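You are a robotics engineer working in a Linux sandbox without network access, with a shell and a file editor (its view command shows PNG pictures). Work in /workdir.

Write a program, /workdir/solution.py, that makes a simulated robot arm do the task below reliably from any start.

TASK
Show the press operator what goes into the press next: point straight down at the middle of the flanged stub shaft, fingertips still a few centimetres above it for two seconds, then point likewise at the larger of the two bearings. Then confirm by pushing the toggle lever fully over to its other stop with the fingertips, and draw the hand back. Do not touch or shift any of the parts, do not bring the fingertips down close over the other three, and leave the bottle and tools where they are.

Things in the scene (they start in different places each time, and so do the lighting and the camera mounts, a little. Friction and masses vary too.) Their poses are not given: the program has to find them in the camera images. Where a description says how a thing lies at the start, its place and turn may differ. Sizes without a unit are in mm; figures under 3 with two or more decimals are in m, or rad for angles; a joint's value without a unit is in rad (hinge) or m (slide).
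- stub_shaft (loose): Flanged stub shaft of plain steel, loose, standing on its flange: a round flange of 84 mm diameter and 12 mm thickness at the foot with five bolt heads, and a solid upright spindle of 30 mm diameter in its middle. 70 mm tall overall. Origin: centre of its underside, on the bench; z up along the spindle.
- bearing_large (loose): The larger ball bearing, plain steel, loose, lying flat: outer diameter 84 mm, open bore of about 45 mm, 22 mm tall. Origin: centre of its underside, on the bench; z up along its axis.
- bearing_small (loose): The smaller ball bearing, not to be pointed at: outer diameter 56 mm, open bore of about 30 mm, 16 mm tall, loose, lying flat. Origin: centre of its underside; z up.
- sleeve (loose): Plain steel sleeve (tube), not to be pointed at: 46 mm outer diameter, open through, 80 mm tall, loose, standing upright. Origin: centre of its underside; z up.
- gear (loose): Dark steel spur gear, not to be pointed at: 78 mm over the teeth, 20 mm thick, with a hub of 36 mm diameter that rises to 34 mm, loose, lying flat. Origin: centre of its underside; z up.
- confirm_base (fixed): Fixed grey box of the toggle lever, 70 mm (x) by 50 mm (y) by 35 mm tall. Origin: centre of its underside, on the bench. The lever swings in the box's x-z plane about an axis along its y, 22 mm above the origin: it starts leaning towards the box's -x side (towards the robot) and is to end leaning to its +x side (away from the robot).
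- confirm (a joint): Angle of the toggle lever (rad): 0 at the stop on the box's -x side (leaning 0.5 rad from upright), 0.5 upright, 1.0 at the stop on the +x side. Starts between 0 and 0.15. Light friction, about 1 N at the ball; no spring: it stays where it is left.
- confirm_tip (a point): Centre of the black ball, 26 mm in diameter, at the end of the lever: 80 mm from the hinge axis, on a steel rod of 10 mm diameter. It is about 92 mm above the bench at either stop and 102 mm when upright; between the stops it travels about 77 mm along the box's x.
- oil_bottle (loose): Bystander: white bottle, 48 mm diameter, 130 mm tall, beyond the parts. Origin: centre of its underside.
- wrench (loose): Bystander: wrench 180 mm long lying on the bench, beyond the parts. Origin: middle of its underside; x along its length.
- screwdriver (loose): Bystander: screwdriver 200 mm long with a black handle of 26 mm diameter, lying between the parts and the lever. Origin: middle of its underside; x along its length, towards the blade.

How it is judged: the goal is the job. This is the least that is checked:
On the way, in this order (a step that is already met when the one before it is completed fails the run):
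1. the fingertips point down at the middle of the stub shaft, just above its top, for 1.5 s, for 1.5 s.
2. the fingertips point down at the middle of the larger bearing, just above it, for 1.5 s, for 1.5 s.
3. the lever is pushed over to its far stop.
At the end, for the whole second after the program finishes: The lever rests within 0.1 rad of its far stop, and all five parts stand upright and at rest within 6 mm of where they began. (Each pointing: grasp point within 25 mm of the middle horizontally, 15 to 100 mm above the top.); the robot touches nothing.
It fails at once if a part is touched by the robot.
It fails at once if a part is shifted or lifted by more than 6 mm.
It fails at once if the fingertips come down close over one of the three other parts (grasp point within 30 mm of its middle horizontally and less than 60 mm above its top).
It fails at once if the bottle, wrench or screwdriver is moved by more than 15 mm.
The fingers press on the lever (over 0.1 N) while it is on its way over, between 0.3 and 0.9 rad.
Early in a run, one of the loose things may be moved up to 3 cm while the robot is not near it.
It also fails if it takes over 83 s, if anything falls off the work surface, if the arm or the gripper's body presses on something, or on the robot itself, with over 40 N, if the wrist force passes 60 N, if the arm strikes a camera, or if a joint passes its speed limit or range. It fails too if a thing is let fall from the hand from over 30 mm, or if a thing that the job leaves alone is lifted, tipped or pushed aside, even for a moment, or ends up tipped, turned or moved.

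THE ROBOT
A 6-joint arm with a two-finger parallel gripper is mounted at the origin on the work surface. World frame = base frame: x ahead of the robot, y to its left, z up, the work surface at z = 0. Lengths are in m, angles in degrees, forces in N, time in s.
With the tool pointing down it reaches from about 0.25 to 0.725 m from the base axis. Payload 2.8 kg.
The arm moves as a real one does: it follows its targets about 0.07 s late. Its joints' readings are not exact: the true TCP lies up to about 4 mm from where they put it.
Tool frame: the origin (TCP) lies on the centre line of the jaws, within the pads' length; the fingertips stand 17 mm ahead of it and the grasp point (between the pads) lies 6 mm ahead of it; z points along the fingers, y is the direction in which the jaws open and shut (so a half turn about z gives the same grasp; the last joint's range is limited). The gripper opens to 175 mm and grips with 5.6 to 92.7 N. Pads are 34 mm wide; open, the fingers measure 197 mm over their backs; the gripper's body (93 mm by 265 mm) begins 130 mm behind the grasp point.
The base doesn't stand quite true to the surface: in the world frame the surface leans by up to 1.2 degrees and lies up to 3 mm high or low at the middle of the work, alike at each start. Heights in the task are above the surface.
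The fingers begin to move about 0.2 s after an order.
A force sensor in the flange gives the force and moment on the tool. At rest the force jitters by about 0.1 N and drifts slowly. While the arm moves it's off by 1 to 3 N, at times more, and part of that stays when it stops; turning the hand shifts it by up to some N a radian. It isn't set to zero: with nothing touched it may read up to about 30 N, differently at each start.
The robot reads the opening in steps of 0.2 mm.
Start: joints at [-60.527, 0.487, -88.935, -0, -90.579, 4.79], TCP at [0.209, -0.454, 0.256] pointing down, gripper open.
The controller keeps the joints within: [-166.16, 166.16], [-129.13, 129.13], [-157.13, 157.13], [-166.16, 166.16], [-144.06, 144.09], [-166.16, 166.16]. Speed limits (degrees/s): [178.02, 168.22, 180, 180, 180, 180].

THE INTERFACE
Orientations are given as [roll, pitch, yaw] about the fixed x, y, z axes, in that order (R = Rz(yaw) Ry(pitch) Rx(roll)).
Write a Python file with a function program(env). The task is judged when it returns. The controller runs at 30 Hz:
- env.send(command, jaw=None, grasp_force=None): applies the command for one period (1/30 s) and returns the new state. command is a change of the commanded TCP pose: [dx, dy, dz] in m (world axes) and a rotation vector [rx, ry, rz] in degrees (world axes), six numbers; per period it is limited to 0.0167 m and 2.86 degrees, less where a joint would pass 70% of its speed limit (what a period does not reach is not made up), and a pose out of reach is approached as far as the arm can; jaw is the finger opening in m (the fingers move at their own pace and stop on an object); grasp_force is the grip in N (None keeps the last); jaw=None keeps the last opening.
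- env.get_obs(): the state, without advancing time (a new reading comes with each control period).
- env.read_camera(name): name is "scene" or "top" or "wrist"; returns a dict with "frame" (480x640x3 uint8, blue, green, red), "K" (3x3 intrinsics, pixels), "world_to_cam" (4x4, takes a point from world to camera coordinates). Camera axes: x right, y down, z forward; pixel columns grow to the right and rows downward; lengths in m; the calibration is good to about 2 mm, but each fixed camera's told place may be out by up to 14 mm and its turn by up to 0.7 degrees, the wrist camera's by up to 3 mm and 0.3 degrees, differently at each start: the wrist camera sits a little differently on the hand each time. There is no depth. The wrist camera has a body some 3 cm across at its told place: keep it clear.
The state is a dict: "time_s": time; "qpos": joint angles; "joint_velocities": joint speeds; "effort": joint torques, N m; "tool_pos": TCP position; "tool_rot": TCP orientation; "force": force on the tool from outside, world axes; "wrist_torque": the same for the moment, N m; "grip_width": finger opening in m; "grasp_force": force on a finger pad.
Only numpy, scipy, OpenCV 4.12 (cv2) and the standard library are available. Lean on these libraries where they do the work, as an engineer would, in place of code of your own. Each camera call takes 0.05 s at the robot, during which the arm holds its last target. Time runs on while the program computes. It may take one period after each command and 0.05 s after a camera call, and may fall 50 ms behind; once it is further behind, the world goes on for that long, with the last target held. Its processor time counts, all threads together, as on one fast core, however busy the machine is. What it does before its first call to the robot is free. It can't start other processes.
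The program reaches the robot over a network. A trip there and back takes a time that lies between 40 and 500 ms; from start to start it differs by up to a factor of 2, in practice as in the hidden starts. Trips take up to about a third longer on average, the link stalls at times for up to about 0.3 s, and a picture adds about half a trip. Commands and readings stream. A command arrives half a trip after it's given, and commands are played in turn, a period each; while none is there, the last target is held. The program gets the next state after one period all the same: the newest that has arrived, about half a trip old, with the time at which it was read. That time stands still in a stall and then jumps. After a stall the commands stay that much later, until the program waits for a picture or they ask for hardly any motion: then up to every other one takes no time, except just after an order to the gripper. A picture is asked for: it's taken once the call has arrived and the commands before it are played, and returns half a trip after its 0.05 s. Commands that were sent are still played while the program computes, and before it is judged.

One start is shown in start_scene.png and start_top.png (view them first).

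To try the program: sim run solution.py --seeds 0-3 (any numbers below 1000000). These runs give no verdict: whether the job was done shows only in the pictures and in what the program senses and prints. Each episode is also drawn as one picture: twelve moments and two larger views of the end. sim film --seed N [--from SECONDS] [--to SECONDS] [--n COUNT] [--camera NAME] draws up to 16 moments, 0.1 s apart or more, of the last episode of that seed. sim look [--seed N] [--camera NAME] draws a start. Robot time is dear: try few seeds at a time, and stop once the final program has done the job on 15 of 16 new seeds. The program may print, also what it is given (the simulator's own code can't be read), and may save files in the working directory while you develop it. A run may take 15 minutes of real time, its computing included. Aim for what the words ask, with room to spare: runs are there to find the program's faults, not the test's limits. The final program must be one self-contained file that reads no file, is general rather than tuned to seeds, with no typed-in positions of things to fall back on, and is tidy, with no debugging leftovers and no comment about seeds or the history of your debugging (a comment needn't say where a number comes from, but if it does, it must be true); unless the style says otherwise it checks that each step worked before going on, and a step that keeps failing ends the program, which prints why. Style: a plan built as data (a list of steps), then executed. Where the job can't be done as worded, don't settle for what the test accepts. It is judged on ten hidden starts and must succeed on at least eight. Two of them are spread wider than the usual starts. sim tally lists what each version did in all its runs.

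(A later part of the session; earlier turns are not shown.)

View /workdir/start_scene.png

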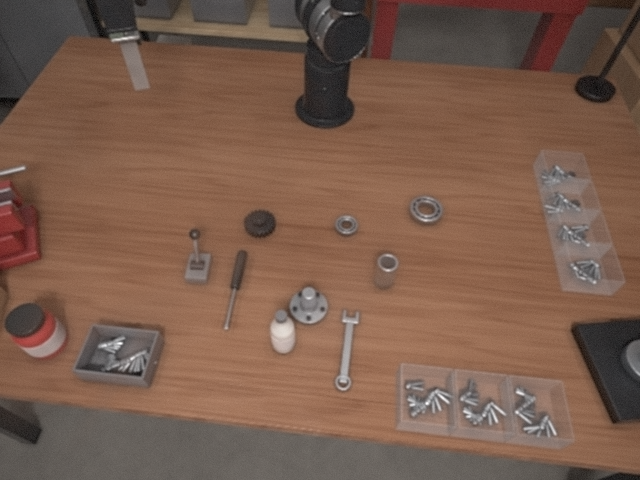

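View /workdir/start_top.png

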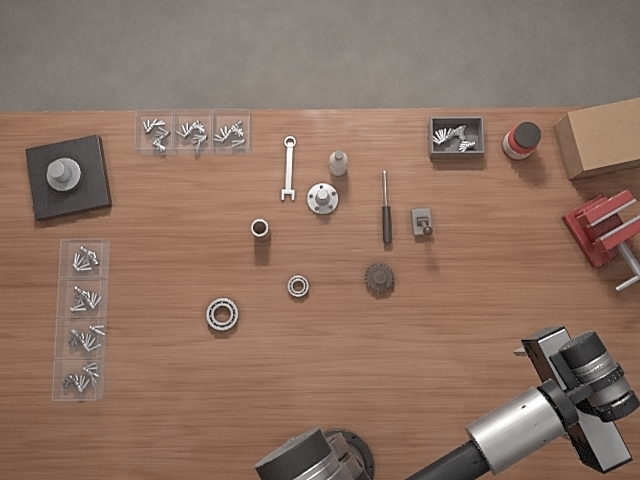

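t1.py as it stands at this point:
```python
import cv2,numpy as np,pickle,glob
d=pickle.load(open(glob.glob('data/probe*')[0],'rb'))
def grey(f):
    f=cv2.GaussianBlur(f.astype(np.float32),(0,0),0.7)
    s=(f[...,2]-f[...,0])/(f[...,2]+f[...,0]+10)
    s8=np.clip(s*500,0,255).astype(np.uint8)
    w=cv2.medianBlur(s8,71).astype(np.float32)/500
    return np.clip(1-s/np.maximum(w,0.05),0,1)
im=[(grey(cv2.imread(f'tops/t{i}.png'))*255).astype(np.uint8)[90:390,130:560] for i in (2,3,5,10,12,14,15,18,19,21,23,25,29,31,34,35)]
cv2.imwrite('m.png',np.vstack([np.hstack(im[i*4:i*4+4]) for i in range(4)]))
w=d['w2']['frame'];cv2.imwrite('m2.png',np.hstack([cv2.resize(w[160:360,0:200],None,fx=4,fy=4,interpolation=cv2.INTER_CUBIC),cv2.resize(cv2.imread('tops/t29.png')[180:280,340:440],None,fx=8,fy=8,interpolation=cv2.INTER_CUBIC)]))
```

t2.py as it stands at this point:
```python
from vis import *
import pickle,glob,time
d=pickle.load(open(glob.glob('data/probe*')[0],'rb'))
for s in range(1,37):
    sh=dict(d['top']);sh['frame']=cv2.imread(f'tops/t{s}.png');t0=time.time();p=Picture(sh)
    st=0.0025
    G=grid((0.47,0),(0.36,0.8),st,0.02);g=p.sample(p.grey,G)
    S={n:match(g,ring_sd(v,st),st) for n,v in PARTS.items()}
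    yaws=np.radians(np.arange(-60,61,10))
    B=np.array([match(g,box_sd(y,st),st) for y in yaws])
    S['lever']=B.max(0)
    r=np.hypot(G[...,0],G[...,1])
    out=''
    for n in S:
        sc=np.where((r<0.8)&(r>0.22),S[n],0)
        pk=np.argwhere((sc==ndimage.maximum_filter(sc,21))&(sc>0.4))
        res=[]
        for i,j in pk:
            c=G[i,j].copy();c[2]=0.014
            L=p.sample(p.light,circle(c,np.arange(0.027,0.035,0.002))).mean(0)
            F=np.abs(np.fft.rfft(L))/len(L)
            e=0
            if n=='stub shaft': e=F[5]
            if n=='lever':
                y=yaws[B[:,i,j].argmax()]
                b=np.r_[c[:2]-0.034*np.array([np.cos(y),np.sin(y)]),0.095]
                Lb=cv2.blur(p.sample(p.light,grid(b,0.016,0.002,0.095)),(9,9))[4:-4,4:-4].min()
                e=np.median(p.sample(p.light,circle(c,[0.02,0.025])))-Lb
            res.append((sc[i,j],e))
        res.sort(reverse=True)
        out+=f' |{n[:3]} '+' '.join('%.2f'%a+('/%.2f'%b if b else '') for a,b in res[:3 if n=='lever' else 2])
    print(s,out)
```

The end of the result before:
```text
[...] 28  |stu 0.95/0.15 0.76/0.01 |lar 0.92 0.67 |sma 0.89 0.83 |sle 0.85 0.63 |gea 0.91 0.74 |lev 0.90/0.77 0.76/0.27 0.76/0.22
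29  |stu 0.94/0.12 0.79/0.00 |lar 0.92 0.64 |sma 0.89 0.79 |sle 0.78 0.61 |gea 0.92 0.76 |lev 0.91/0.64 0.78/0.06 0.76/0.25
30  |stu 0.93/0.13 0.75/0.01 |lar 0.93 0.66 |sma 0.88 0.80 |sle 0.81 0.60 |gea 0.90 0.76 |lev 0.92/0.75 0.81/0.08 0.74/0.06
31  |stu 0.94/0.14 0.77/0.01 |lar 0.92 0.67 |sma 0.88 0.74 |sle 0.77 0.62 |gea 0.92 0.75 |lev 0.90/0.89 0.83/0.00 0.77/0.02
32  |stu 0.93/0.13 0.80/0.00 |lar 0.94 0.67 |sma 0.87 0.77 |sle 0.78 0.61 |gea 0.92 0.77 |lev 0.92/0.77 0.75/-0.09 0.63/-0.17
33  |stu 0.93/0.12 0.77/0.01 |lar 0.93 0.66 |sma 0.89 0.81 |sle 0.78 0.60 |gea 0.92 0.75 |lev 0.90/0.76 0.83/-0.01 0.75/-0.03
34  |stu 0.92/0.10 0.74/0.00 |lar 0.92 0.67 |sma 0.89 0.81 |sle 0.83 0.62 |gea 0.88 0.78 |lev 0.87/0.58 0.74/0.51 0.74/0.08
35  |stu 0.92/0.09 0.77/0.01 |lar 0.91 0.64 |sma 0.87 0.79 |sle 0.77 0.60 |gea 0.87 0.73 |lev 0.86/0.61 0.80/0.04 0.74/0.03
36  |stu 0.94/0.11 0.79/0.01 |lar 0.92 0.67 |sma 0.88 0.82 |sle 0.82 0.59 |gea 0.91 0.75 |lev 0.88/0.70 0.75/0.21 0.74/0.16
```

```bash
cd /workdir; cat > body1.py <<'E'
import pickle,time
from scipy.spatial.transform import Rotation as Rot
def survey(p):
    st=0.0025
    G=grid((0.47,0),(0.36,0.8),st,0.02);g=p.sample(p.grey,G)
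    S={n:match(g,ring_sd(PARTS[n],st),st) for n in ("stub shaft","large bearing")}
    yaws=np.radians(np.arange(-60,61,10))
    B=np.array([match(g,box_sd(y,st),st) for y in yaws])
    S['lever']=B.max(0);out={}
    for n in S:
        i,j=np.unravel_index(S[n].argmax(),g.shape); out[n]=G[i,j]
    return out,yaws[B[:,i,j].argmax()]
def program(env):
    np.set_printoptions(precision=4,suppress=True)
    log=[]
    def snap(n,tag):
        c=env.read_camera(n);log.append((tag,c,env.get_obs()));return c
    def move(p,yaw):
        o=env.get_obs();d=np.array(p)-o['tool_pos']
        r=(Rot.from_euler('xyz',[180,0,yaw],degrees=True)*Rot.from_euler('xyz',o['tool_rot'],degrees=True).inv()).as_rotvec(degrees=True)
        n=int(30*max(np.linalg.norm(d)/0.18,np.linalg.norm(r)/40,0.5))
        s=np.diff((1-np.cos(np.linspace(0,np.pi,n+1)))/2)
        for k in s: env.send(np.r_[d,r]*k,jaw=0)
        e=[]
        for i in range(18):
            o=env.send(np.zeros(6));e.append(np.linalg.norm(o['tool_pos']-p)*1000)
        print(round(o['time_s'],1),np.round(e[::2],1),o['tool_pos'],o['tool_rot'],o['qpos'].round(0))
    f,ly=survey(Picture(snap('top','top')));print(f,np.degrees(ly))
    ly=np.degrees(ly)
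    u=lambda a:np.array([np.cos(np.radians(a)),np.sin(np.radians(a)),0])
    c=f['lever']*[1,1,0]
    move(c-0.073*u(ly-90)+[0,0,0.19],ly-90);snap('wrist','lever1')
    move(c-0.073*u(ly)+[0,0,0.16],ly-90);snap('wrist','lever2')
    move(c-0.073*u(ly)+[0,0,0.20],ly-90)
    for n in ("stub shaft","large bearing"):
        c=f[n]*[1,1,0];az=np.degrees(np.arctan2(c[1],c[0]))
        move(c-0.06*u(az)+[0,0,0.20],az);snap('wrist',n)
    move([0.78,0,0.20],0)
    pickle.dump(log,open(f"/workdir/data/c1_{time.time():.0f}.pkl","wb"))
E
cat vis.py body1.py > collect.py; sim run collect.py --seeds 18; sim run collect.py --seeds 29;  sim run collect.py --seeds 35; python3 -c "
import cv2,numpy as np,pickle,glob
cv2.imwrite('m.png',np.vstack([np.hstack([c['frame'][:360,100:560] for t,c,o in pickle.load(open(f,'rb'))[1:]]) for f in sorted(glob.glob('data/c1*'))]))"
```

View /workdir/m.png

```text
seed 18: ran (14.35 s, 0.48 s of it while the program computed)
  peaks (forces smoothed over 0.04 s; joint_speed as a share of its limit): {'wrist_N': 3.16, 'joint_speed': 0.38}
  printed:
    {'stub shaft': array([0.71  , 0.0125, 0.02  ]), 'large bearing': array([0.5375, 0.125 , 0.02  ]), 'lever': array([ 0.525, -0.39 ,  0.02 ])} 20.0
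    3.0 [10.1 10.1  2.   2.   1.6  1.3  1.1  1.   0.9] [ 0.4997 -0.3218  0.1906] [-179.988    -0.039   -70.0524] [-29.  16. -79.  -0. -85.  41.]
    4.3 [7.  1.4 1.8 1.8 1.7 1.6 1.3 1.  0.7] [ 0.4563 -0.4151  0.1595] [179.9427   0.0032 -69.9771] [-38.  21. -77.  -0. -82.  32.]
    5.5 [1.8 1.8 1.7 1.7 1.6 1.6 1.6 1.6 1.6] [ 0.4573 -0.415   0.2014] [-179.8862   -0.1019  -69.9782] [-38.  20. -73.   0. -87.  32.]
    8.7 [2.1 1.7 1.6 1.7 1.6 1.6 1.6 1.6 1.6] [0.6492 0.0117 0.1986] [179.9313   0.1303   0.9859] [  5.  26. -66.  -0. -88.   4.]
    10.5 [8.  2.6 1.4 1.3 1.3 1.2 1.  0.8 0.6] [0.4793 0.1115 0.2005] [179.9237  -0.0516  13.1698] [ 18.  -0. -96.  -0. -84.   5.]
    13.0 [4.2 5.7 5.6 4.4 2.9 2.  1.8 1.7 1.7] [ 0.7802 -0.0017  0.1998] [-179.9684   -0.0133   -0.1595] [   3.   58.  -19.    0. -103.    3.]
seed 18 drawn, picture: /workdir/pics/film_2_18.png
1 run
seed 29: ran (13.96 s, 0.48 s of it while the program computed)
  peaks (forces smoothed over 0.04 s; joint_speed as a share of its limit): {'wrist_N': 3.89, 'joint_speed': 0.36}
  printed:
    {'stub shaft': array([ 0.53, -0.09,  0.02]), 'large bearing': array([0.4475, 0.085 , 0.02  ]), 'lever': array([ 0.59  , -0.1675,  0.02  ])} 40.0
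    3.9 [1.4 0.3 0.2 0.2 0.2 0.2 0.2 0.2 0.2] [ 0.5429 -0.1116  0.1901] [179.9851  -0.0124 -50.0066] [ -7.  10. -86.  -0. -84.  43.]
    5.2 [6.6 0.7 1.5 1.5 1.3 1.1 1.  0.9 0.7] [ 0.534  -0.2147  0.1595] [179.9373   0.0163 -49.9905] [-18.  14. -85.  -0. -81.  32.]
    6.4 [2.1 1.8 1.7 1.7 1.7 1.7 1.7 1.6 1.6] [ 0.5349 -0.2143  0.2014] [-179.8757   -0.1137  -49.996 ] [-18.  13. -81.   0. -85.  32.]
    8.0 [2.2 2.8 2.6 2.4 2.3 2.3 2.1 1.9 1.9] [ 0.4701 -0.0789  0.1988] [179.9631   0.1286  -9.5787] [ -4.  -3. -99.  -0. -84.   5.]
    9.7 [18.8 18.7 13.9  6.5  1.9  0.8  0.8  0.8  0.7] [0.3888 0.0731 0.1999] [179.9155  -0.0002  10.7575] [  17.  -17. -111.   -0.  -86.    6.]
    12.6 [2.7 3.6 3.5 2.8 1.6 0.7 0.7 0.7 0.5] [ 0.7802 -0.0004  0.2003] [-179.974    -0.0449   -0.0525] [   3.   58.  -19.    0. -103.    3.]
seed 29 drawn, picture: /workdir/pics/film_3_29.png
1 run
seed 35: ran (15.11 s, 0.47 s of it while the program computed)
  peaks (forces smoothed over 0.04 s; joint_speed as a share of its limit): {'wrist_N': 3.19, 'joint_speed': 0.43}
  printed:
    {'stub shaft': array([0.68, 0.2 , 0.02]), 'large bearing': array([0.5725, 0.0225, 0.02  ]), 'lever': array([ 0.59 , -0.345,  0.02 ])} 10.0
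    3.5 [1.7 0.  0.2 0.2 0.2 0.2 0.1 0.1 0.1] [ 0.5772 -0.273   0.19  ] [179.9844  -0.0142 -80.0014] [-22.  24. -70.  -0. -87.  58.]
    4.8 [7.4 1.1 1.8 1.7 1.5 1.2 0.9 0.7 0.5] [ 0.5179 -0.3581  0.16  ] [179.9587  -0.0332 -79.999 ] [-31.  23. -74.  -0. -83.  49.]
    6.1 [3.  1.1 1.3 1.2 1.2 1.2 1.2 1.2 1.1] [ 0.5187 -0.3577  0.201 ] [-179.8831   -0.0407  -80.0007] [-31.  22. -70.   0. -87.  49.]
    9.7 [1.8 1.3 1.3 1.3 1.3 1.3 1.3 1.3 1.2] [0.622  0.1833 0.1988] [179.9191   0.086   16.3883] [ 20.  26. -66.  -0. -88.   4.]
    11.5 [4.2 1.1 0.8 0.7 0.8 0.8 0.8 0.8 0.7] [0.5128 0.02   0.2005] [179.9276  -0.049    2.2827] [  7.   3. -93.  -0. -84.   5.]
    13.7 [4.  5.  5.8 4.6 2.6 1.  0.6 0.4 0.3] [ 0.7802 -0.0002  0.2001] [-179.9669   -0.0376   -0.041 ] [   3.   58.  -19.    0. -103.    3.]
seed 35 drawn, picture: /workdir/pics/film_4_35.png
1 run
```

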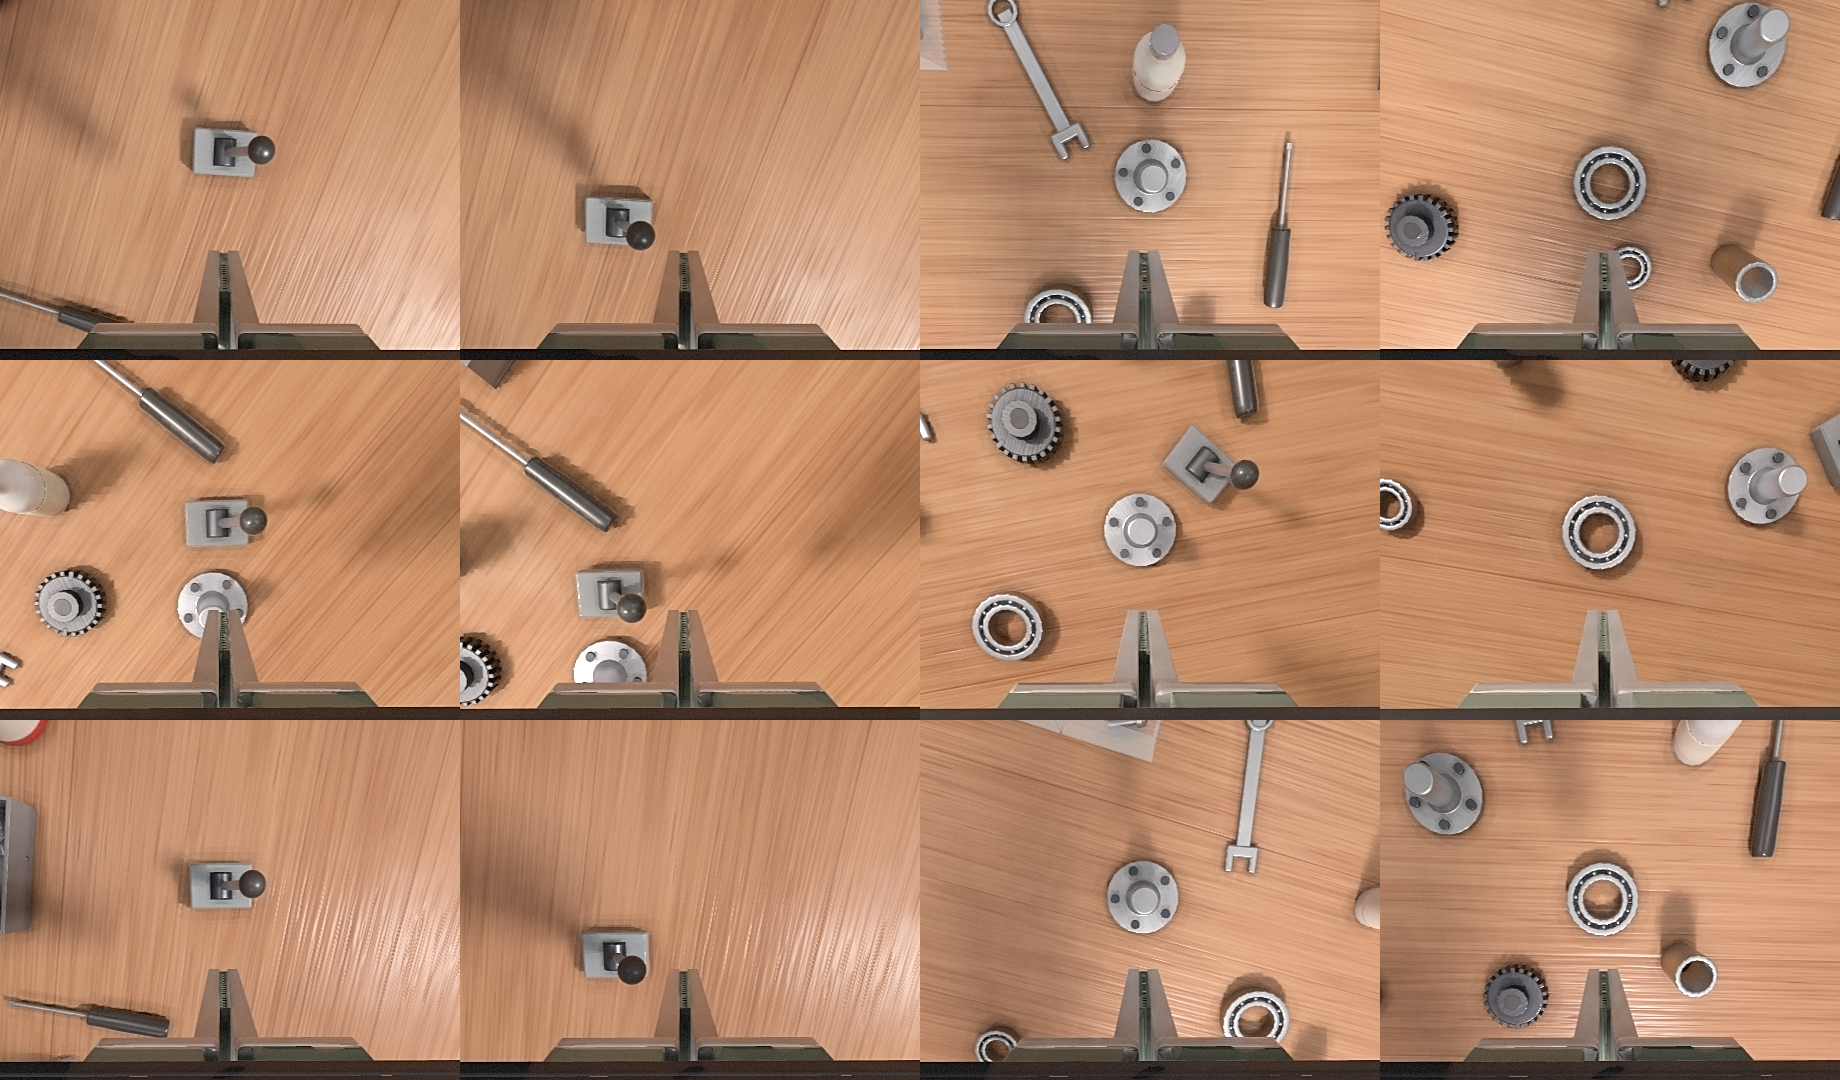

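```bash
cd /workdir; cat > solution.py <<'E'
"""Point at the stub shaft, then at the larger bearing, then push the toggle lever over.

The top camera tells which thing is which and roughly where it is. The wrist camera
measures each thing just before the hand goes to it, and checks the result afterwards.
The lever's far stop is felt with the force sensor. PLAN, near the end, lists the steps.
Lengths are in m, forces in N, times in s and angles in rad.
"""
from dataclasses import dataclass
from typing import Callable, NamedTuple

import cv2
import numpy as np
from scipy.spatial.transform import Rotation


class Part(NamedTuple):
    """A round part as it is seen from above."""
    name: str
    radius: float   # of its solid outline
    bore: float     # radius of the hole through which the bench shows
    face: float     # height of the outline
    top: float      # overall height


SHAFT = Part("stub shaft", 0.042, 0.0, 0.012, 0.070)
BEARING = Part("larger bearing", 0.042, 0.0225, 0.022, 0.022)
SMALL_BEARING = Part("smaller bearing", 0.028, 0.015, 0.016, 0.016)
SLEEVE = Part("sleeve", 0.023, 0.016, 0.080, 0.080)
GEAR = Part("gear", 0.036, 0.0, 0.020, 0.034)
BOLT_RADII = (0.027, 0.029, 0.031, 0.033)   # circles that cross the shaft's bolt heads
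BOLT_COUNT = 5

# The lever
BOX_HALF = np.array([0.035, 0.025])
BOX_TOP = 0.035
HINGE_HEIGHT = 0.022
LEVER_LENGTH = 0.080
LEVER_LEAN = 0.5            # from upright, at either stop
BALL_RADIUS = 0.013
BALL_THROW = LEVER_LENGTH * np.sin(LEVER_LEAN)
BALL_HEIGHT = HINGE_HEIGHT + LEVER_LENGTH * np.cos(LEVER_LEAN)

# The robot
RATE = 30
TIP_AHEAD = 0.017           # fingertips ahead of the TCP
FINGER_BACK = 0.0115        # from the TCP to the back of a shut finger
FINGER_RADIUS = 0.021       # of the circle around both shut fingers
SHUT = 0.001
GRIP_FORCE = 20.0
REACH = (0.26, 0.78)        # distances from the base axis at which things are sought

# The motions
TRAVEL_HEIGHT = 0.205       # of the TCP: fingertips well above the bottle
TRAVEL_SPEED = 0.18
TURN_SPEED = 0.7
DESCENT_SPEED = 0.08
PUSH_SPEED = 0.03
CREEP_SPEED = 0.003
POINT_GAP = 0.040           # from the fingertips to the top of a part
POINT_TIME = 2.2
POINT_TOLERANCE = 0.008
STANDOFF = 0.012            # from the finger's back to the ball, before the push
TIP_BELOW_BALL = 0.011      # from the ball's centre at a stop down to the fingertips
STOP_UNCERTAINTY = 0.008    # the stop is felt for this far either side of where it is seen
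STOP_FORCE = 5.0
BUMP_FORCE = 15.0
LEVER_TOLERANCE = 0.06

# The cameras
SEARCH = 0.08               # covers the top camera's error and a thing that was moved
MIN_MATCH = 0.7
MIN_MATCH_PAST_FINGERS = 0.55
MIN_BALL_MATCH = 0.6
MIN_BOLT_CONTRAST = 0.04

ATTEMPTS = 3
TIME_LIMIT = 75.0
UP = np.array([0.0, 0.0, 1.0])


class StepFailed(Exception):
    """A step did not have the result it should have."""


def require(condition, reason):
    if not condition:
        raise StepFailed(reason)


def heading(yaw):
    return np.array([np.cos(yaw), np.sin(yaw), 0.0])


def azimuth(point):
    return np.arctan2(point[1], point[0])


def at_height(point, z):
    return np.array([point[0], point[1], z])


def horizontal_distance(a, b):
    return np.hypot(a[0] - b[0], a[1] - b[1])


# ---------------------------------------------------------------------------- vision

class Picture:
    """One camera picture, as two layers that can be sampled at world points.

    `light` is log brightness. `grey` is 0 on the warm-coloured bench, in glare and
    shadow alike, and near 1 on colourless things.
    """

    def __init__(self, shot):
        self.projection = shot["K"] @ shot["world_to_cam"][:3]
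        self.eye = np.linalg.inv(shot["world_to_cam"])[:3, 3]
        bgr = cv2.GaussianBlur(shot["frame"].astype(np.float32), (0, 0), 0.7)
        self.light = np.log(bgr.mean(axis=2) + 5)
        warmth = (bgr[..., 2] - bgr[..., 0]) / (bgr[..., 2] + bgr[..., 0] + 10)
        # The bench's own warmth is the median over a patch much wider than a part.
        patch_pixels = 0.2 * shot["K"][0, 0] / self.eye[2]
        coarse = np.clip(warmth[::4, ::4] * 500, 0, 255).astype(np.uint8)
        coarse = cv2.medianBlur(coarse, int(patch_pixels / 4) | 1).astype(np.float32) / 500
        bench = cv2.resize(coarse, warmth.shape[::-1])
        self.grey = np.clip(1 - warmth / np.maximum(bench, 0.05), -0.2, 1)

    def sample(self, layer, points):
        pixels = points @ self.projection[:, :3].T + self.projection[:, 3]
        pixels = (pixels[..., :2] / pixels[..., 2:]).astype(np.float32)
        return cv2.remap(layer, pixels, None, cv2.INTER_LINEAR, borderMode=cv2.BORDER_REPLICATE)

    def seen_at_height(self, point, z):
        """Where the line of sight through `point` passes height z."""
        ray = point - self.eye
        return self.eye + ray * (z - self.eye[2]) / ray[2]


def lattice(half_size, step):
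    """A square grid of 2-D offsets around zero."""
    count = round(half_size / step)
    ticks = np.arange(-count, count + 1) * step
    return np.dstack(np.meshgrid(ticks, ticks, indexing="ij"))


def outline_scores(picture, layer, centre, search, step, outlines, size, band, axes=np.eye(3)[:2]):
    """Correlate outlines with a layer, in the plane through `centre` spanned by `axes`.

    An outline maps 2-D offsets to their signed distance from its edge (negative inside).
    Only distances within `band` are compared. Returns the world points tried and one
    map of scores per outline.
    """
    offsets = lattice(size + band[1], step)
    rim = len(offsets) // 2
    points = centre + lattice(search + rim * step, step) @ axes
    image = picture.sample(layer, points)
    scores = []
    for outline in outlines:
        distance = outline(offsets)
        template = np.clip(0.5 - distance / max(1.5 * step, 0.0015), 0, 1).astype(np.float32)
        mask = ((distance > band[0]) & (distance < band[1])).astype(np.float32)
        scores.append(cv2.matchTemplate(image, template, cv2.TM_CCOEFF_NORMED, mask=mask))
    return points[rim:-rim, rim:-rim], np.nan_to_num(scores, posinf=0, neginf=0)


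def part_scores(picture, part, centre, search, step):
    def outline(offsets):
        r = np.linalg.norm(offsets, axis=2)
        return np.maximum(r - part.radius, part.bore - r) if part.bore else r - part.radius

    points, scores = outline_scores(picture, picture.grey, at_height(centre, part.face),
                                    search, step, [outline], part.radius, (-np.inf, 0.010))
    return points, scores[0]


def box_scores(picture, centre, search, step, yaws):
    """Like part_scores, for the lever's box; also gives the best of `yaws` at each point."""
    def outline(yaw):
        turn = Rotation.from_euler("z", yaw).as_matrix()[:2, :2]
        return lambda offsets: (np.abs(offsets @ turn) - BOX_HALF).max(axis=2)

    points, scores = outline_scores(picture, picture.grey, centre, search, step,
                                    map(outline, yaws), np.hypot(*BOX_HALF), (-np.inf, 0.010))
    return points, scores.max(axis=0), yaws[scores.argmax(axis=0)]


def peak(scores):
    return np.unravel_index(scores.argmax(), scores.shape)


def find_part(picture, part, near, search, min_match):
    points, scores = part_scores(picture, part, near, search, 0.001)
    best = peak(scores)
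    require(scores[best] >= min_match, f"the {part.name} is not seen (match {scores[best]:.2f})")
    return points[best]


def find_box(picture, near, yaw):
    """The centre of the box's top, at the height of `near`, and the box's yaw."""
    for search, step, turns in ((SEARCH, 0.002, np.arange(-20, 21, 5)),
                                (0.005, 0.0005, np.arange(-6, 7))):
        points, scores, yaws = box_scores(picture, near, search, step, yaw + np.radians(turns))
        best = peak(scores)
        near, yaw = points[best], yaws[best]
    require(scores[best] >= MIN_MATCH, f"the lever's box is not seen (match {scores[best]:.2f})")
    return near, yaw


def sight_ball(picture, near, search):
    """A point on the line of sight to the centre of the black ball."""
    def outline(offsets):
        return np.linalg.norm(offsets, axis=2) - BALL_RADIUS

    for half_size, step in ((search, 0.001), (0.002, 0.0002)):
        facing = np.linalg.svd([near - picture.eye])[2][1:]
        points, scores = outline_scores(picture, -picture.light, near, half_size, step,
                                        [outline], BALL_RADIUS, (-0.004, 0.003), facing)
        best = peak(scores[0])
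        near, score = points[best], scores[0][best]
    require(score >= MIN_BALL_MATCH, f"the lever's ball is not seen (match {score:.2f})")
    return near


def triangulate(eyes, sightings):
    """The point nearest to the lines of sight, and the furthest that any passes from it."""
    rays = np.subtract(sightings, eyes)
    across = np.array([np.eye(3) - np.outer(ray, ray) / (ray @ ray) for ray in rays])
    offsets = np.einsum("nij,nj->ni", across, eyes)
    point = np.linalg.solve(across.sum(axis=0), offsets.sum(axis=0))
    return point, np.linalg.norm(across @ point - offsets, axis=1).max()


def bolt_contrast(picture, centre):
    """Strength of the five-fold pattern around a point, which only the stub shaft has."""
    circle = np.array([heading(a) for a in np.linspace(0, 2 * np.pi, 60, endpoint=False)])
    profile = picture.sample(picture.light, centre + np.multiply.outer(BOLT_RADII, circle))
    return abs(np.fft.rfft(profile.mean(axis=0))[BOLT_COUNT]) / len(circle)


def ball_darkness(picture, points, yaws):
    """For each pose of the box, how much darker than its top the ball's starting place is."""
    along = np.dstack([np.cos(yaws), np.sin(yaws), np.zeros_like(yaws)])
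    ball = points - 0.9 * BALL_THROW * along + (BALL_HEIGHT - BOX_TOP) * UP
    smooth = cv2.blur(picture.light, (5, 5))
    darkest = cv2.erode(smooth, np.ones((5, 5), np.uint8))
    return picture.sample(smooth, points + 0.7 * BOX_HALF[0] * along) - picture.sample(darkest, ball)


def identify(picture):
    """Find the parts and the lever's box in the top picture.

    The best match claims its spot first, so that no two things share one. Returns the
    places of those found, by Part or "box", and the yaw of the box.
    """
    middle, search, step = np.array([REACH[1] / 2, 0.0, BOX_TOP]), REACH[1], 0.003
    maps = {part: part_scores(picture, part, middle, search, step)
            for part in (SHAFT, BEARING, SMALL_BEARING, SLEEVE, GEAR)}
    points, scores, yaws = box_scores(picture, middle, search, step, np.radians(np.arange(-60, 61, 12)))
    maps["box"] = points, scores - 0.2 * np.clip(1 - ball_darkness(picture, points, yaws) / 0.3, 0, 1)
    for points, scores in maps.values():
        distance = np.hypot(points[..., 0], points[..., 1])
        scores[(distance < REACH[0]) | (distance > REACH[1]) | (points[..., 0] < 0)] = 0

    places, box_yaw = {}, None
    while maps:
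        thing = max(maps, key=lambda key: maps[key][1].max())
        points, scores = maps.pop(thing)
        best = peak(scores)
        if scores[best] < MIN_MATCH:
            break
        places[thing] = points[best]
        if thing == "box":
            box_yaw = yaws[best]
        for points, scores in maps.values():
            scores[np.linalg.norm((points - places[thing])[..., :2], axis=2) < 0.04] = 0
    return places, box_yaw


# ---------------------------------------------------------------------------- motion

class Arm:
    """Moves the downward-pointing hand and keeps track of the pose it was told to take."""

    def __init__(self, env):
        self.env = env
        self.state = env.get_obs()
        self.adopt_measured_pose()

    def adopt_measured_pose(self):
        self.position = np.array(self.state["tool_pos"])
        self.yaw = np.radians(self.state["tool_rot"][2])

    @property
    def time(self):
        return self.state["time_s"]

    def command(self, position, yaw):
        change = [*(position - self.position), 0.0, 0.0, np.degrees(yaw - self.yaw)]
        self.state = self.env.send(change, jaw=SHUT, grasp_force=GRIP_FORCE)
        self.position, self.yaw = position, yaw

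    def hold(self, duration):
        """Stay put for `duration` on the robot's clock; returns the states read meanwhile."""
        states, start = [], self.time
        while self.time - start < duration:
            self.command(self.position, self.yaw)
            states.append(self.state)
        return states

    def resting_force(self):
        return np.mean([state["force"] for state in self.hold(0.25)], axis=0)

    def has_arrived(self):
        told = Rotation.from_euler("xyz", [np.pi, 0.0, self.yaw])
        actual = Rotation.from_euler("xyz", self.state["tool_rot"], degrees=True)
        return (np.linalg.norm(self.state["tool_pos"] - self.position) < 0.003
                and (told * actual.inv()).magnitude() < np.radians(1.0)
                and np.abs(self.state["joint_velocities"]).max() < 1.0)

    def settle(self):
        deadline = self.time + 2.5
        while self.time < deadline:
            self.hold(0.1)
            if self.has_arrived():
                return
        miss = np.linalg.norm(self.state["tool_pos"] - self.position)
        self.adopt_measured_pose()
        raise StepFailed(f"the hand did not come to rest at its target ({miss * 1000:.0f} mm off)")

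    @staticmethod
    def ease(duration):
        """Fractions of a move, one per period, that start and end gently."""
        periods = int(np.ceil(max(duration, 0.4) * RATE))
        return (1 - np.cos(np.linspace(0, np.pi, periods + 1)[1:])) / 2

    def travel(self, goal, yaw):
        """Rise to the travel height if below it, then swing around the base to `goal`."""
        self.rise()
        start, end = (np.array([np.hypot(p[0], p[1]), azimuth(p), p[2], turn])
                      for p, turn in ((self.position, self.yaw), (goal, yaw)))
        change = end - start
        length = np.linalg.norm(change[:3] * [1, max(start[0], end[0]), 1])
        for fraction in self.ease(max(length / TRAVEL_SPEED, np.abs(change[1::2]).max() / TURN_SPEED)):
            radius, bearing, z, turn = start + fraction * change
            self.command(radius * heading(bearing) + z * UP, turn)
        self.settle()

    def move(self, goal, speed, guarded=False):
        """Move in a straight line; a guarded move backs up and fails if the hand hits something."""
        start = self.position
        rest = self.resting_force() if guarded else None
        for fraction in self.ease(np.linalg.norm(goal - start) / speed):
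            self.command(start + fraction * (goal - start), self.yaw)
            if guarded and np.linalg.norm(self.state["force"] - rest) > BUMP_FORCE:
                self.move(start, DESCENT_SPEED)
                raise StepFailed("the hand met something in its way")
        self.settle()

    def rise(self):
        if self.position[2] < TRAVEL_HEIGHT - 0.005:
            self.move(at_height(self.position, TRAVEL_HEIGHT), 1.5 * DESCENT_SPEED)

    def creep_to_contact(self, direction, distance):
        """Advance slowly until something resists firmly; returns whether it did."""
        rest = self.resting_force()
        for _ in range(round(distance / CREEP_SPEED * RATE)):
            self.command(self.position + direction * CREEP_SPEED / RATE, self.yaw)
            if (rest - self.state["force"]) @ direction > STOP_FORCE:
                return True
        return False

    def look(self, camera):
        picture = Picture(self.env.read_camera(camera))
        self.state = self.env.get_obs()
        return picture

    def wrist_camera_offset(self):
        """How far the wrist camera stands from the TCP along the tool's x."""
        return (self.look("wrist").eye - self.state["tool_pos"]) @ heading(self.yaw)


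# ---------------------------------------------------------------------------- steps

@dataclass
class Lever:
    box: np.ndarray             # centre of the box's top
    yaw: float                  # direction of the push
    ball: np.ndarray = None

    @property
    def along(self):
        return heading(self.yaw)

    @property
    def hand_yaw(self):
        """The hand's yaw that turns the flat back of a finger to the ball."""
        return self.yaw - np.pi / 2

    @property
    def bench(self):
        return self.box[2] - BOX_TOP

    @property
    def ball_offset(self):
        return (self.ball - self.box) @ self.along

    @property
    def angle(self):
        return LEVER_LEAN + np.arcsin(np.clip(self.ball_offset / LEVER_LENGTH, -1, 1))

    def touching(self, ball_offset):
        """The TCP position at which the finger touches the ball `ball_offset` along the box."""
        point = self.box + (ball_offset - BALL_RADIUS - FINGER_BACK) * self.along
        return at_height(point, self.bench + BALL_HEIGHT - TIP_BELOW_BALL + TIP_AHEAD)


class Job:
    """The steps of the plan, and what they have learnt about the scene."""

    def __init__(self, env):
        self.arm = Arm(env)
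        self.home = self.arm.position, self.arm.yaw
        self.camera_offset = self.arm.wrist_camera_offset()
        self.places = {}
        self.lever = None

    def view_from_above(self, point, yaw):
        """Bring the wrist camera over a point, as far as the reach allows, and take a picture."""
        goal = point - self.camera_offset * heading(yaw)
        radius = np.clip(np.hypot(goal[0], goal[1]), *REACH)
        self.arm.travel(radius * heading(azimuth(goal)) + TRAVEL_HEIGHT * UP, yaw)
        return self.arm.look("wrist")

    def shut_fingers(self):
        self.arm.hold(1.8)
        require(self.arm.state["grip_width"] < SHUT + 0.002, "the fingers are still open")

    def survey(self):
        arm = self.arm
        self.places, yaw = identify(arm.look("top"))
        missing = [part.name for part in (SHAFT, BEARING) if part not in self.places]
        missing += [] if "box" in self.places else ["lever"]
        if missing:
            # The hand may be hiding it: swing further aside for the next look.
            swing = np.copysign(0.2, arm.position[1])
            arm.travel(Rotation.from_euler("z", swing).apply(arm.position), arm.yaw + swing)
            raise StepFailed("the top camera does not show the " + " or the ".join(missing))
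        self.lever = Lever(self.places["box"], yaw)

    def measure_part(self, part):
        near = self.places[part]
        picture = self.view_from_above(near, azimuth(near))
        centre = find_part(picture, part, near, SEARCH, MIN_MATCH)
        require((bolt_contrast(picture, centre) >= MIN_BOLT_CONTRAST) == (part is SHAFT),
                f"what was taken for the {part.name} looks like another part")
        self.places[part] = centre

    def lower_over_part(self, part):
        self.arm.travel(at_height(self.places[part], TRAVEL_HEIGHT), self.arm.yaw)
        goal = at_height(self.places[part], part.top + POINT_GAP + TIP_AHEAD)
        self.arm.move(goal, DESCENT_SPEED, guarded=True)

    def hold_pointing(self, part):
        track = np.array([state["tool_pos"] for state in self.arm.hold(POINT_TIME)])
        require(np.ptp(track, axis=0).max() < 0.004, "the hand did not keep still")
        centre = find_part(self.arm.look("wrist"), part, track[-1], 0.04, MIN_MATCH_PAST_FINGERS)
        miss = horizontal_distance(centre, track[-1])
        require(miss < POINT_TOLERANCE, f"the fingers point {miss * 1000:.0f} mm off the middle")

    def measure_lever(self):
        """Find the box from straight above, and the ball from there and from behind it."""
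        lever = self.lever
        for _ in range(2):
            above = self.view_from_above(lever.box, lever.hand_yaw)
            lever.box, lever.yaw = find_box(above, lever.box, lever.yaw)
            if horizontal_distance(above.eye, lever.box) < BOX_HALF[1] / 2:
                break
        first = sight_ball(above, at_height(lever.box, lever.bench + BALL_HEIGHT), BALL_THROW + 0.01)

        self.arm.travel(at_height(lever.touching(-BALL_THROW - STANDOFF), TRAVEL_HEIGHT), lever.hand_yaw)
        behind = self.arm.look("wrist")
        ball, gap = triangulate([above.eye, behind.eye], [first, sight_ball(behind, first, 0.012)])
        lever.ball = ball
        bench = ball[2] - HINGE_HEIGHT - LEVER_LENGTH * np.cos(lever.angle - LEVER_LEAN)
        sideways = np.cross(lever.along, ball - lever.box)[2]
        require(gap < 0.003 and abs(bench) < 0.02 and abs(sideways) < 0.006,
                "the ball that was seen does not fit the lever's box")
        lever.box = above.seen_at_height(lever.box, bench + BOX_TOP)

    def lower_behind_ball(self):
        lever = self.lever
        entry = lever.touching(lever.ball_offset - STANDOFF)
        if SLEEVE in self.places:
            # The only part as tall as the fingertips are low. Its place is known from the
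            # top camera, so it is taken relative to the box in the same picture.
            sleeve = lever.box + self.places[SLEEVE] - self.places["box"]
            require(horizontal_distance(sleeve, entry) > SLEEVE.radius + FINGER_RADIUS,
                    "the sleeve leaves no room for the fingers behind the lever")
        self.arm.travel(at_height(entry, TRAVEL_HEIGHT), lever.hand_yaw)
        self.arm.move(entry, DESCENT_SPEED, guarded=True)

    def push_lever(self):
        arm, lever = self.arm, self.lever
        arm.move(lever.touching(BALL_THROW - STOP_UNCERTAINTY), PUSH_SPEED, guarded=True)
        stopped = arm.creep_to_contact(lever.along, 2 * STOP_UNCERTAINTY)
        arm.move(arm.position - STANDOFF * lever.along, PUSH_SPEED)
        require(stopped, "the lever's far stop was not felt")

    def check_lever(self):
        lever = self.lever
        picture = self.view_from_above(lever.box, lever.hand_yaw)
        lever.box, _ = find_box(picture, lever.box, lever.yaw)
        ball_height = lever.bench + BALL_HEIGHT
        sighting = sight_ball(picture, at_height(lever.box, ball_height), BALL_THROW + 0.01)
        lever.ball = picture.seen_at_height(sighting, ball_height)
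        require(lever.angle > 2 * LEVER_LEAN - LEVER_TOLERANCE, f"the lever stands at {lever.angle:.2f} rad")

    def draw_back(self):
        self.arm.travel(*self.home)


# ---------------------------------------------------------------------------- plan

class Step(NamedTuple):
    name: str
    action: Callable
    arguments: tuple = ()
    redo_from: str = None       # the step to go back to if this one fails; by default, itself


def pointing_steps(part):
    measure = f"measure the {part.name}"
    return [
        Step(measure, Job.measure_part, (part,)),
        Step(f"lower the fingers over the {part.name}", Job.lower_over_part, (part,), measure),
        Step(f"point at the {part.name}", Job.hold_pointing, (part,), measure),
    ]


PLAN = [
    Step("shut the fingers", Job.shut_fingers),
    Step("survey the bench", Job.survey),
    *pointing_steps(SHAFT),
    *pointing_steps(BEARING),
    Step("measure the lever", Job.measure_lever),
    Step("lower the fingers behind the ball", Job.lower_behind_ball, redo_from="measure the lever"),
    Step("push the lever to its far stop", Job.push_lever, redo_from="measure the lever"),
    Step("check the lever", Job.check_lever, redo_from="measure the lever"),
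    Step("draw the hand back", Job.draw_back),
]


def execute(plan, job):
    """Run the steps in order; returns why it gave up, or None when all are done."""
    names = [step.name for step in plan]
    failures = dict.fromkeys(names, 0)
    index = 0
    while index < len(plan):
        step = plan[index]
        if job.arm.time > TIME_LIMIT:
            return f"no time is left to {step.name}"
        try:
            step.action(job, *step.arguments)
        except StepFailed as reason:
            print(f"{job.arm.time:5.1f} s  failed: {step.name}: {reason}")
            failures[step.name] += 1
            if failures[step.name] == ATTEMPTS:
                return f"could not {step.name} in {ATTEMPTS} attempts: {reason}"
            index = names.index(step.redo_from or step.name)
        else:
            print(f"{job.arm.time:5.1f} s  done: {step.name}")
            index += 1
    return None


def program(env):
    job = Job(env)
    reason = execute(PLAN, job)
    if reason is None:
        print("Job done.")
        return
    print(f"Stopping: {reason}.")
    try:
        job.arm.rise()
    except StepFailed as trouble:
        print(f"The hand could not be raised: {trouble}.")
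E
cat > t3.py <<'E'
from solution import *
import solution as S
import pickle,glob,time
np.set_printoptions(precision=4,suppress=True)
d=pickle.load(open(glob.glob('data/probe*')[0],'rb'))
ims=[]
for s in range(1,37):
    sh=dict(d['top']);sh['frame']=cv2.imread(f'tops/t{s}.png');t0=time.process_time();p=Picture(sh)
    pl,y=identify(p); f=sh['frame'].copy()
    print(s,len(pl),round(time.process_time()-t0,2),end='; ')
    for k,v in pl.items():
        h=p.projection@np.r_[v,1];u=(h[:2]/h[2]).astype(int)
        cv2.putText(f,(k if k=='box' else k.name)[:3],(u[0]-14,u[1]-14),0,0.6,(255,0,0),2)
    ims.append(f[120:360,150:520])
cv2.imwrite('m.png',np.vstack([np.hstack(ims[i*6:i*6+6]) for i in range(6)]))
print()
def req(c,r): print('     ',c,r)
S.require=req
for f in sorted(glob.glob('data/c1*')):
    L=pickle.load(open(f,'rb'));P=[Picture(c) for t,c,o in L]
    pl,y=identify(P[0])
    b,yaw=find_box(P[1],pl['box'],y);print(pl['box'],b,np.degrees([y,yaw]))
    a=sight_ball(P[1],at_height(b,0.092),0.048);c=sight_ball(P[2],a,0.012)
    ball,gap=triangulate([P[1].eye,P[2].eye],[a,c]);l=Lever(b,yaw,ball);print(ball,gap,l.angle,np.cross(l.along,ball-b)[2])
    for part,p in zip((SHAFT,BEARING),P[3:]):
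        c=find_part(p,part,pl[part],0.08,0.7);print(pl[part],c,bolt_contrast(p,c))
E
python3 t3.py
```

View /workdir/m.png

```text
1 6 1.08; 2 6 1.06; 3 6 1.05; 4 6 1.05; 5 6 1.03; 6 6 1.05; 7 6 1.02; 8 6 0.98; 9 6 0.99; 10 6 1.06; 11 6 1.04; 12 6 1.04; 13 6 1.05; 14 6 0.98; 15 6 1.02; 16 6 1.0; 17 6 1.07; 18 6 1.03; 19 6 1.04; 20 6 1.07; 21 6 1.03; 22 6 1.06; 23 6 1.11; 24 6 1.09; 25 6 1.06; 26 6 1.02; 27 6 1.05; 28 6 1.06; 29 6 1.02; 30 6 1.03; 31 6 1.01; 32 6 1.02; 33 6 1.0; 34 6 1.01; 35 6 0.98; 36 6 0.97; 
      True the lever's box is not seen (match 0.89)
[ 0.525 -0.387  0.035] [ 0.5265 -0.404   0.035 ] [12. 16.]
      True the lever's ball is not seen (match 0.89)
      True the lever's ball is not seen (match 0.91)
[ 0.496  -0.4151  0.0918] 0.0003004244329276664 0.08293617517176394 -0.0022680101770374862
      True the stub shaft is not seen (match 0.98)
[0.714 0.012 0.012] [0.709 0.003 0.012] 0.12962703
      True the larger bearing is not seen (match 0.97)
[0.537 0.123 0.022] [0.532 0.115 0.022] 0.008862797
      True the lever's box is not seen (match 0.90)
[ 0.588 -0.165  0.035] [ 0.595 -0.166  0.035] [36. 41.]
      True the lever's ball is not seen (match 0.86)
      True the lever's ball is not seen (match 0.75)
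[ 0.5705 -0.1888  0.0963] 0.000762836987829268 0.06870268395174878 -0.001186889974401275
      True the stub shaft is not seen (match 0.98)
[ 0.531 -0.09   0.012] [ 0.536 -0.088  0.012] 0.1193043
      True the larger bearing is not seen (match 0.97)
[0.447 0.087 0.022] [0.451 0.089 0.022] 0.0028630146
      True the lever's box is not seen (match 0.89)
[ 0.588 -0.342  0.035] [ 0.59   -0.3445  0.035 ] [12. 11.]
      True the lever's ball is not seen (match 0.89)
      True the lever's ball is not seen (match 0.89)
[ 0.5628 -0.3504  0.0907] 0.0006245108953044747 0.1441863135346675 -0.0006001415453752209
      True the stub shaft is not seen (match 0.98)
[0.681 0.201 0.012] [0.678 0.199 0.012] 0.13602433
      True the larger bearing is not seen (match 0.97)
[0.573 0.021 0.022] [0.57  0.022 0.022] 0.0029429598
```

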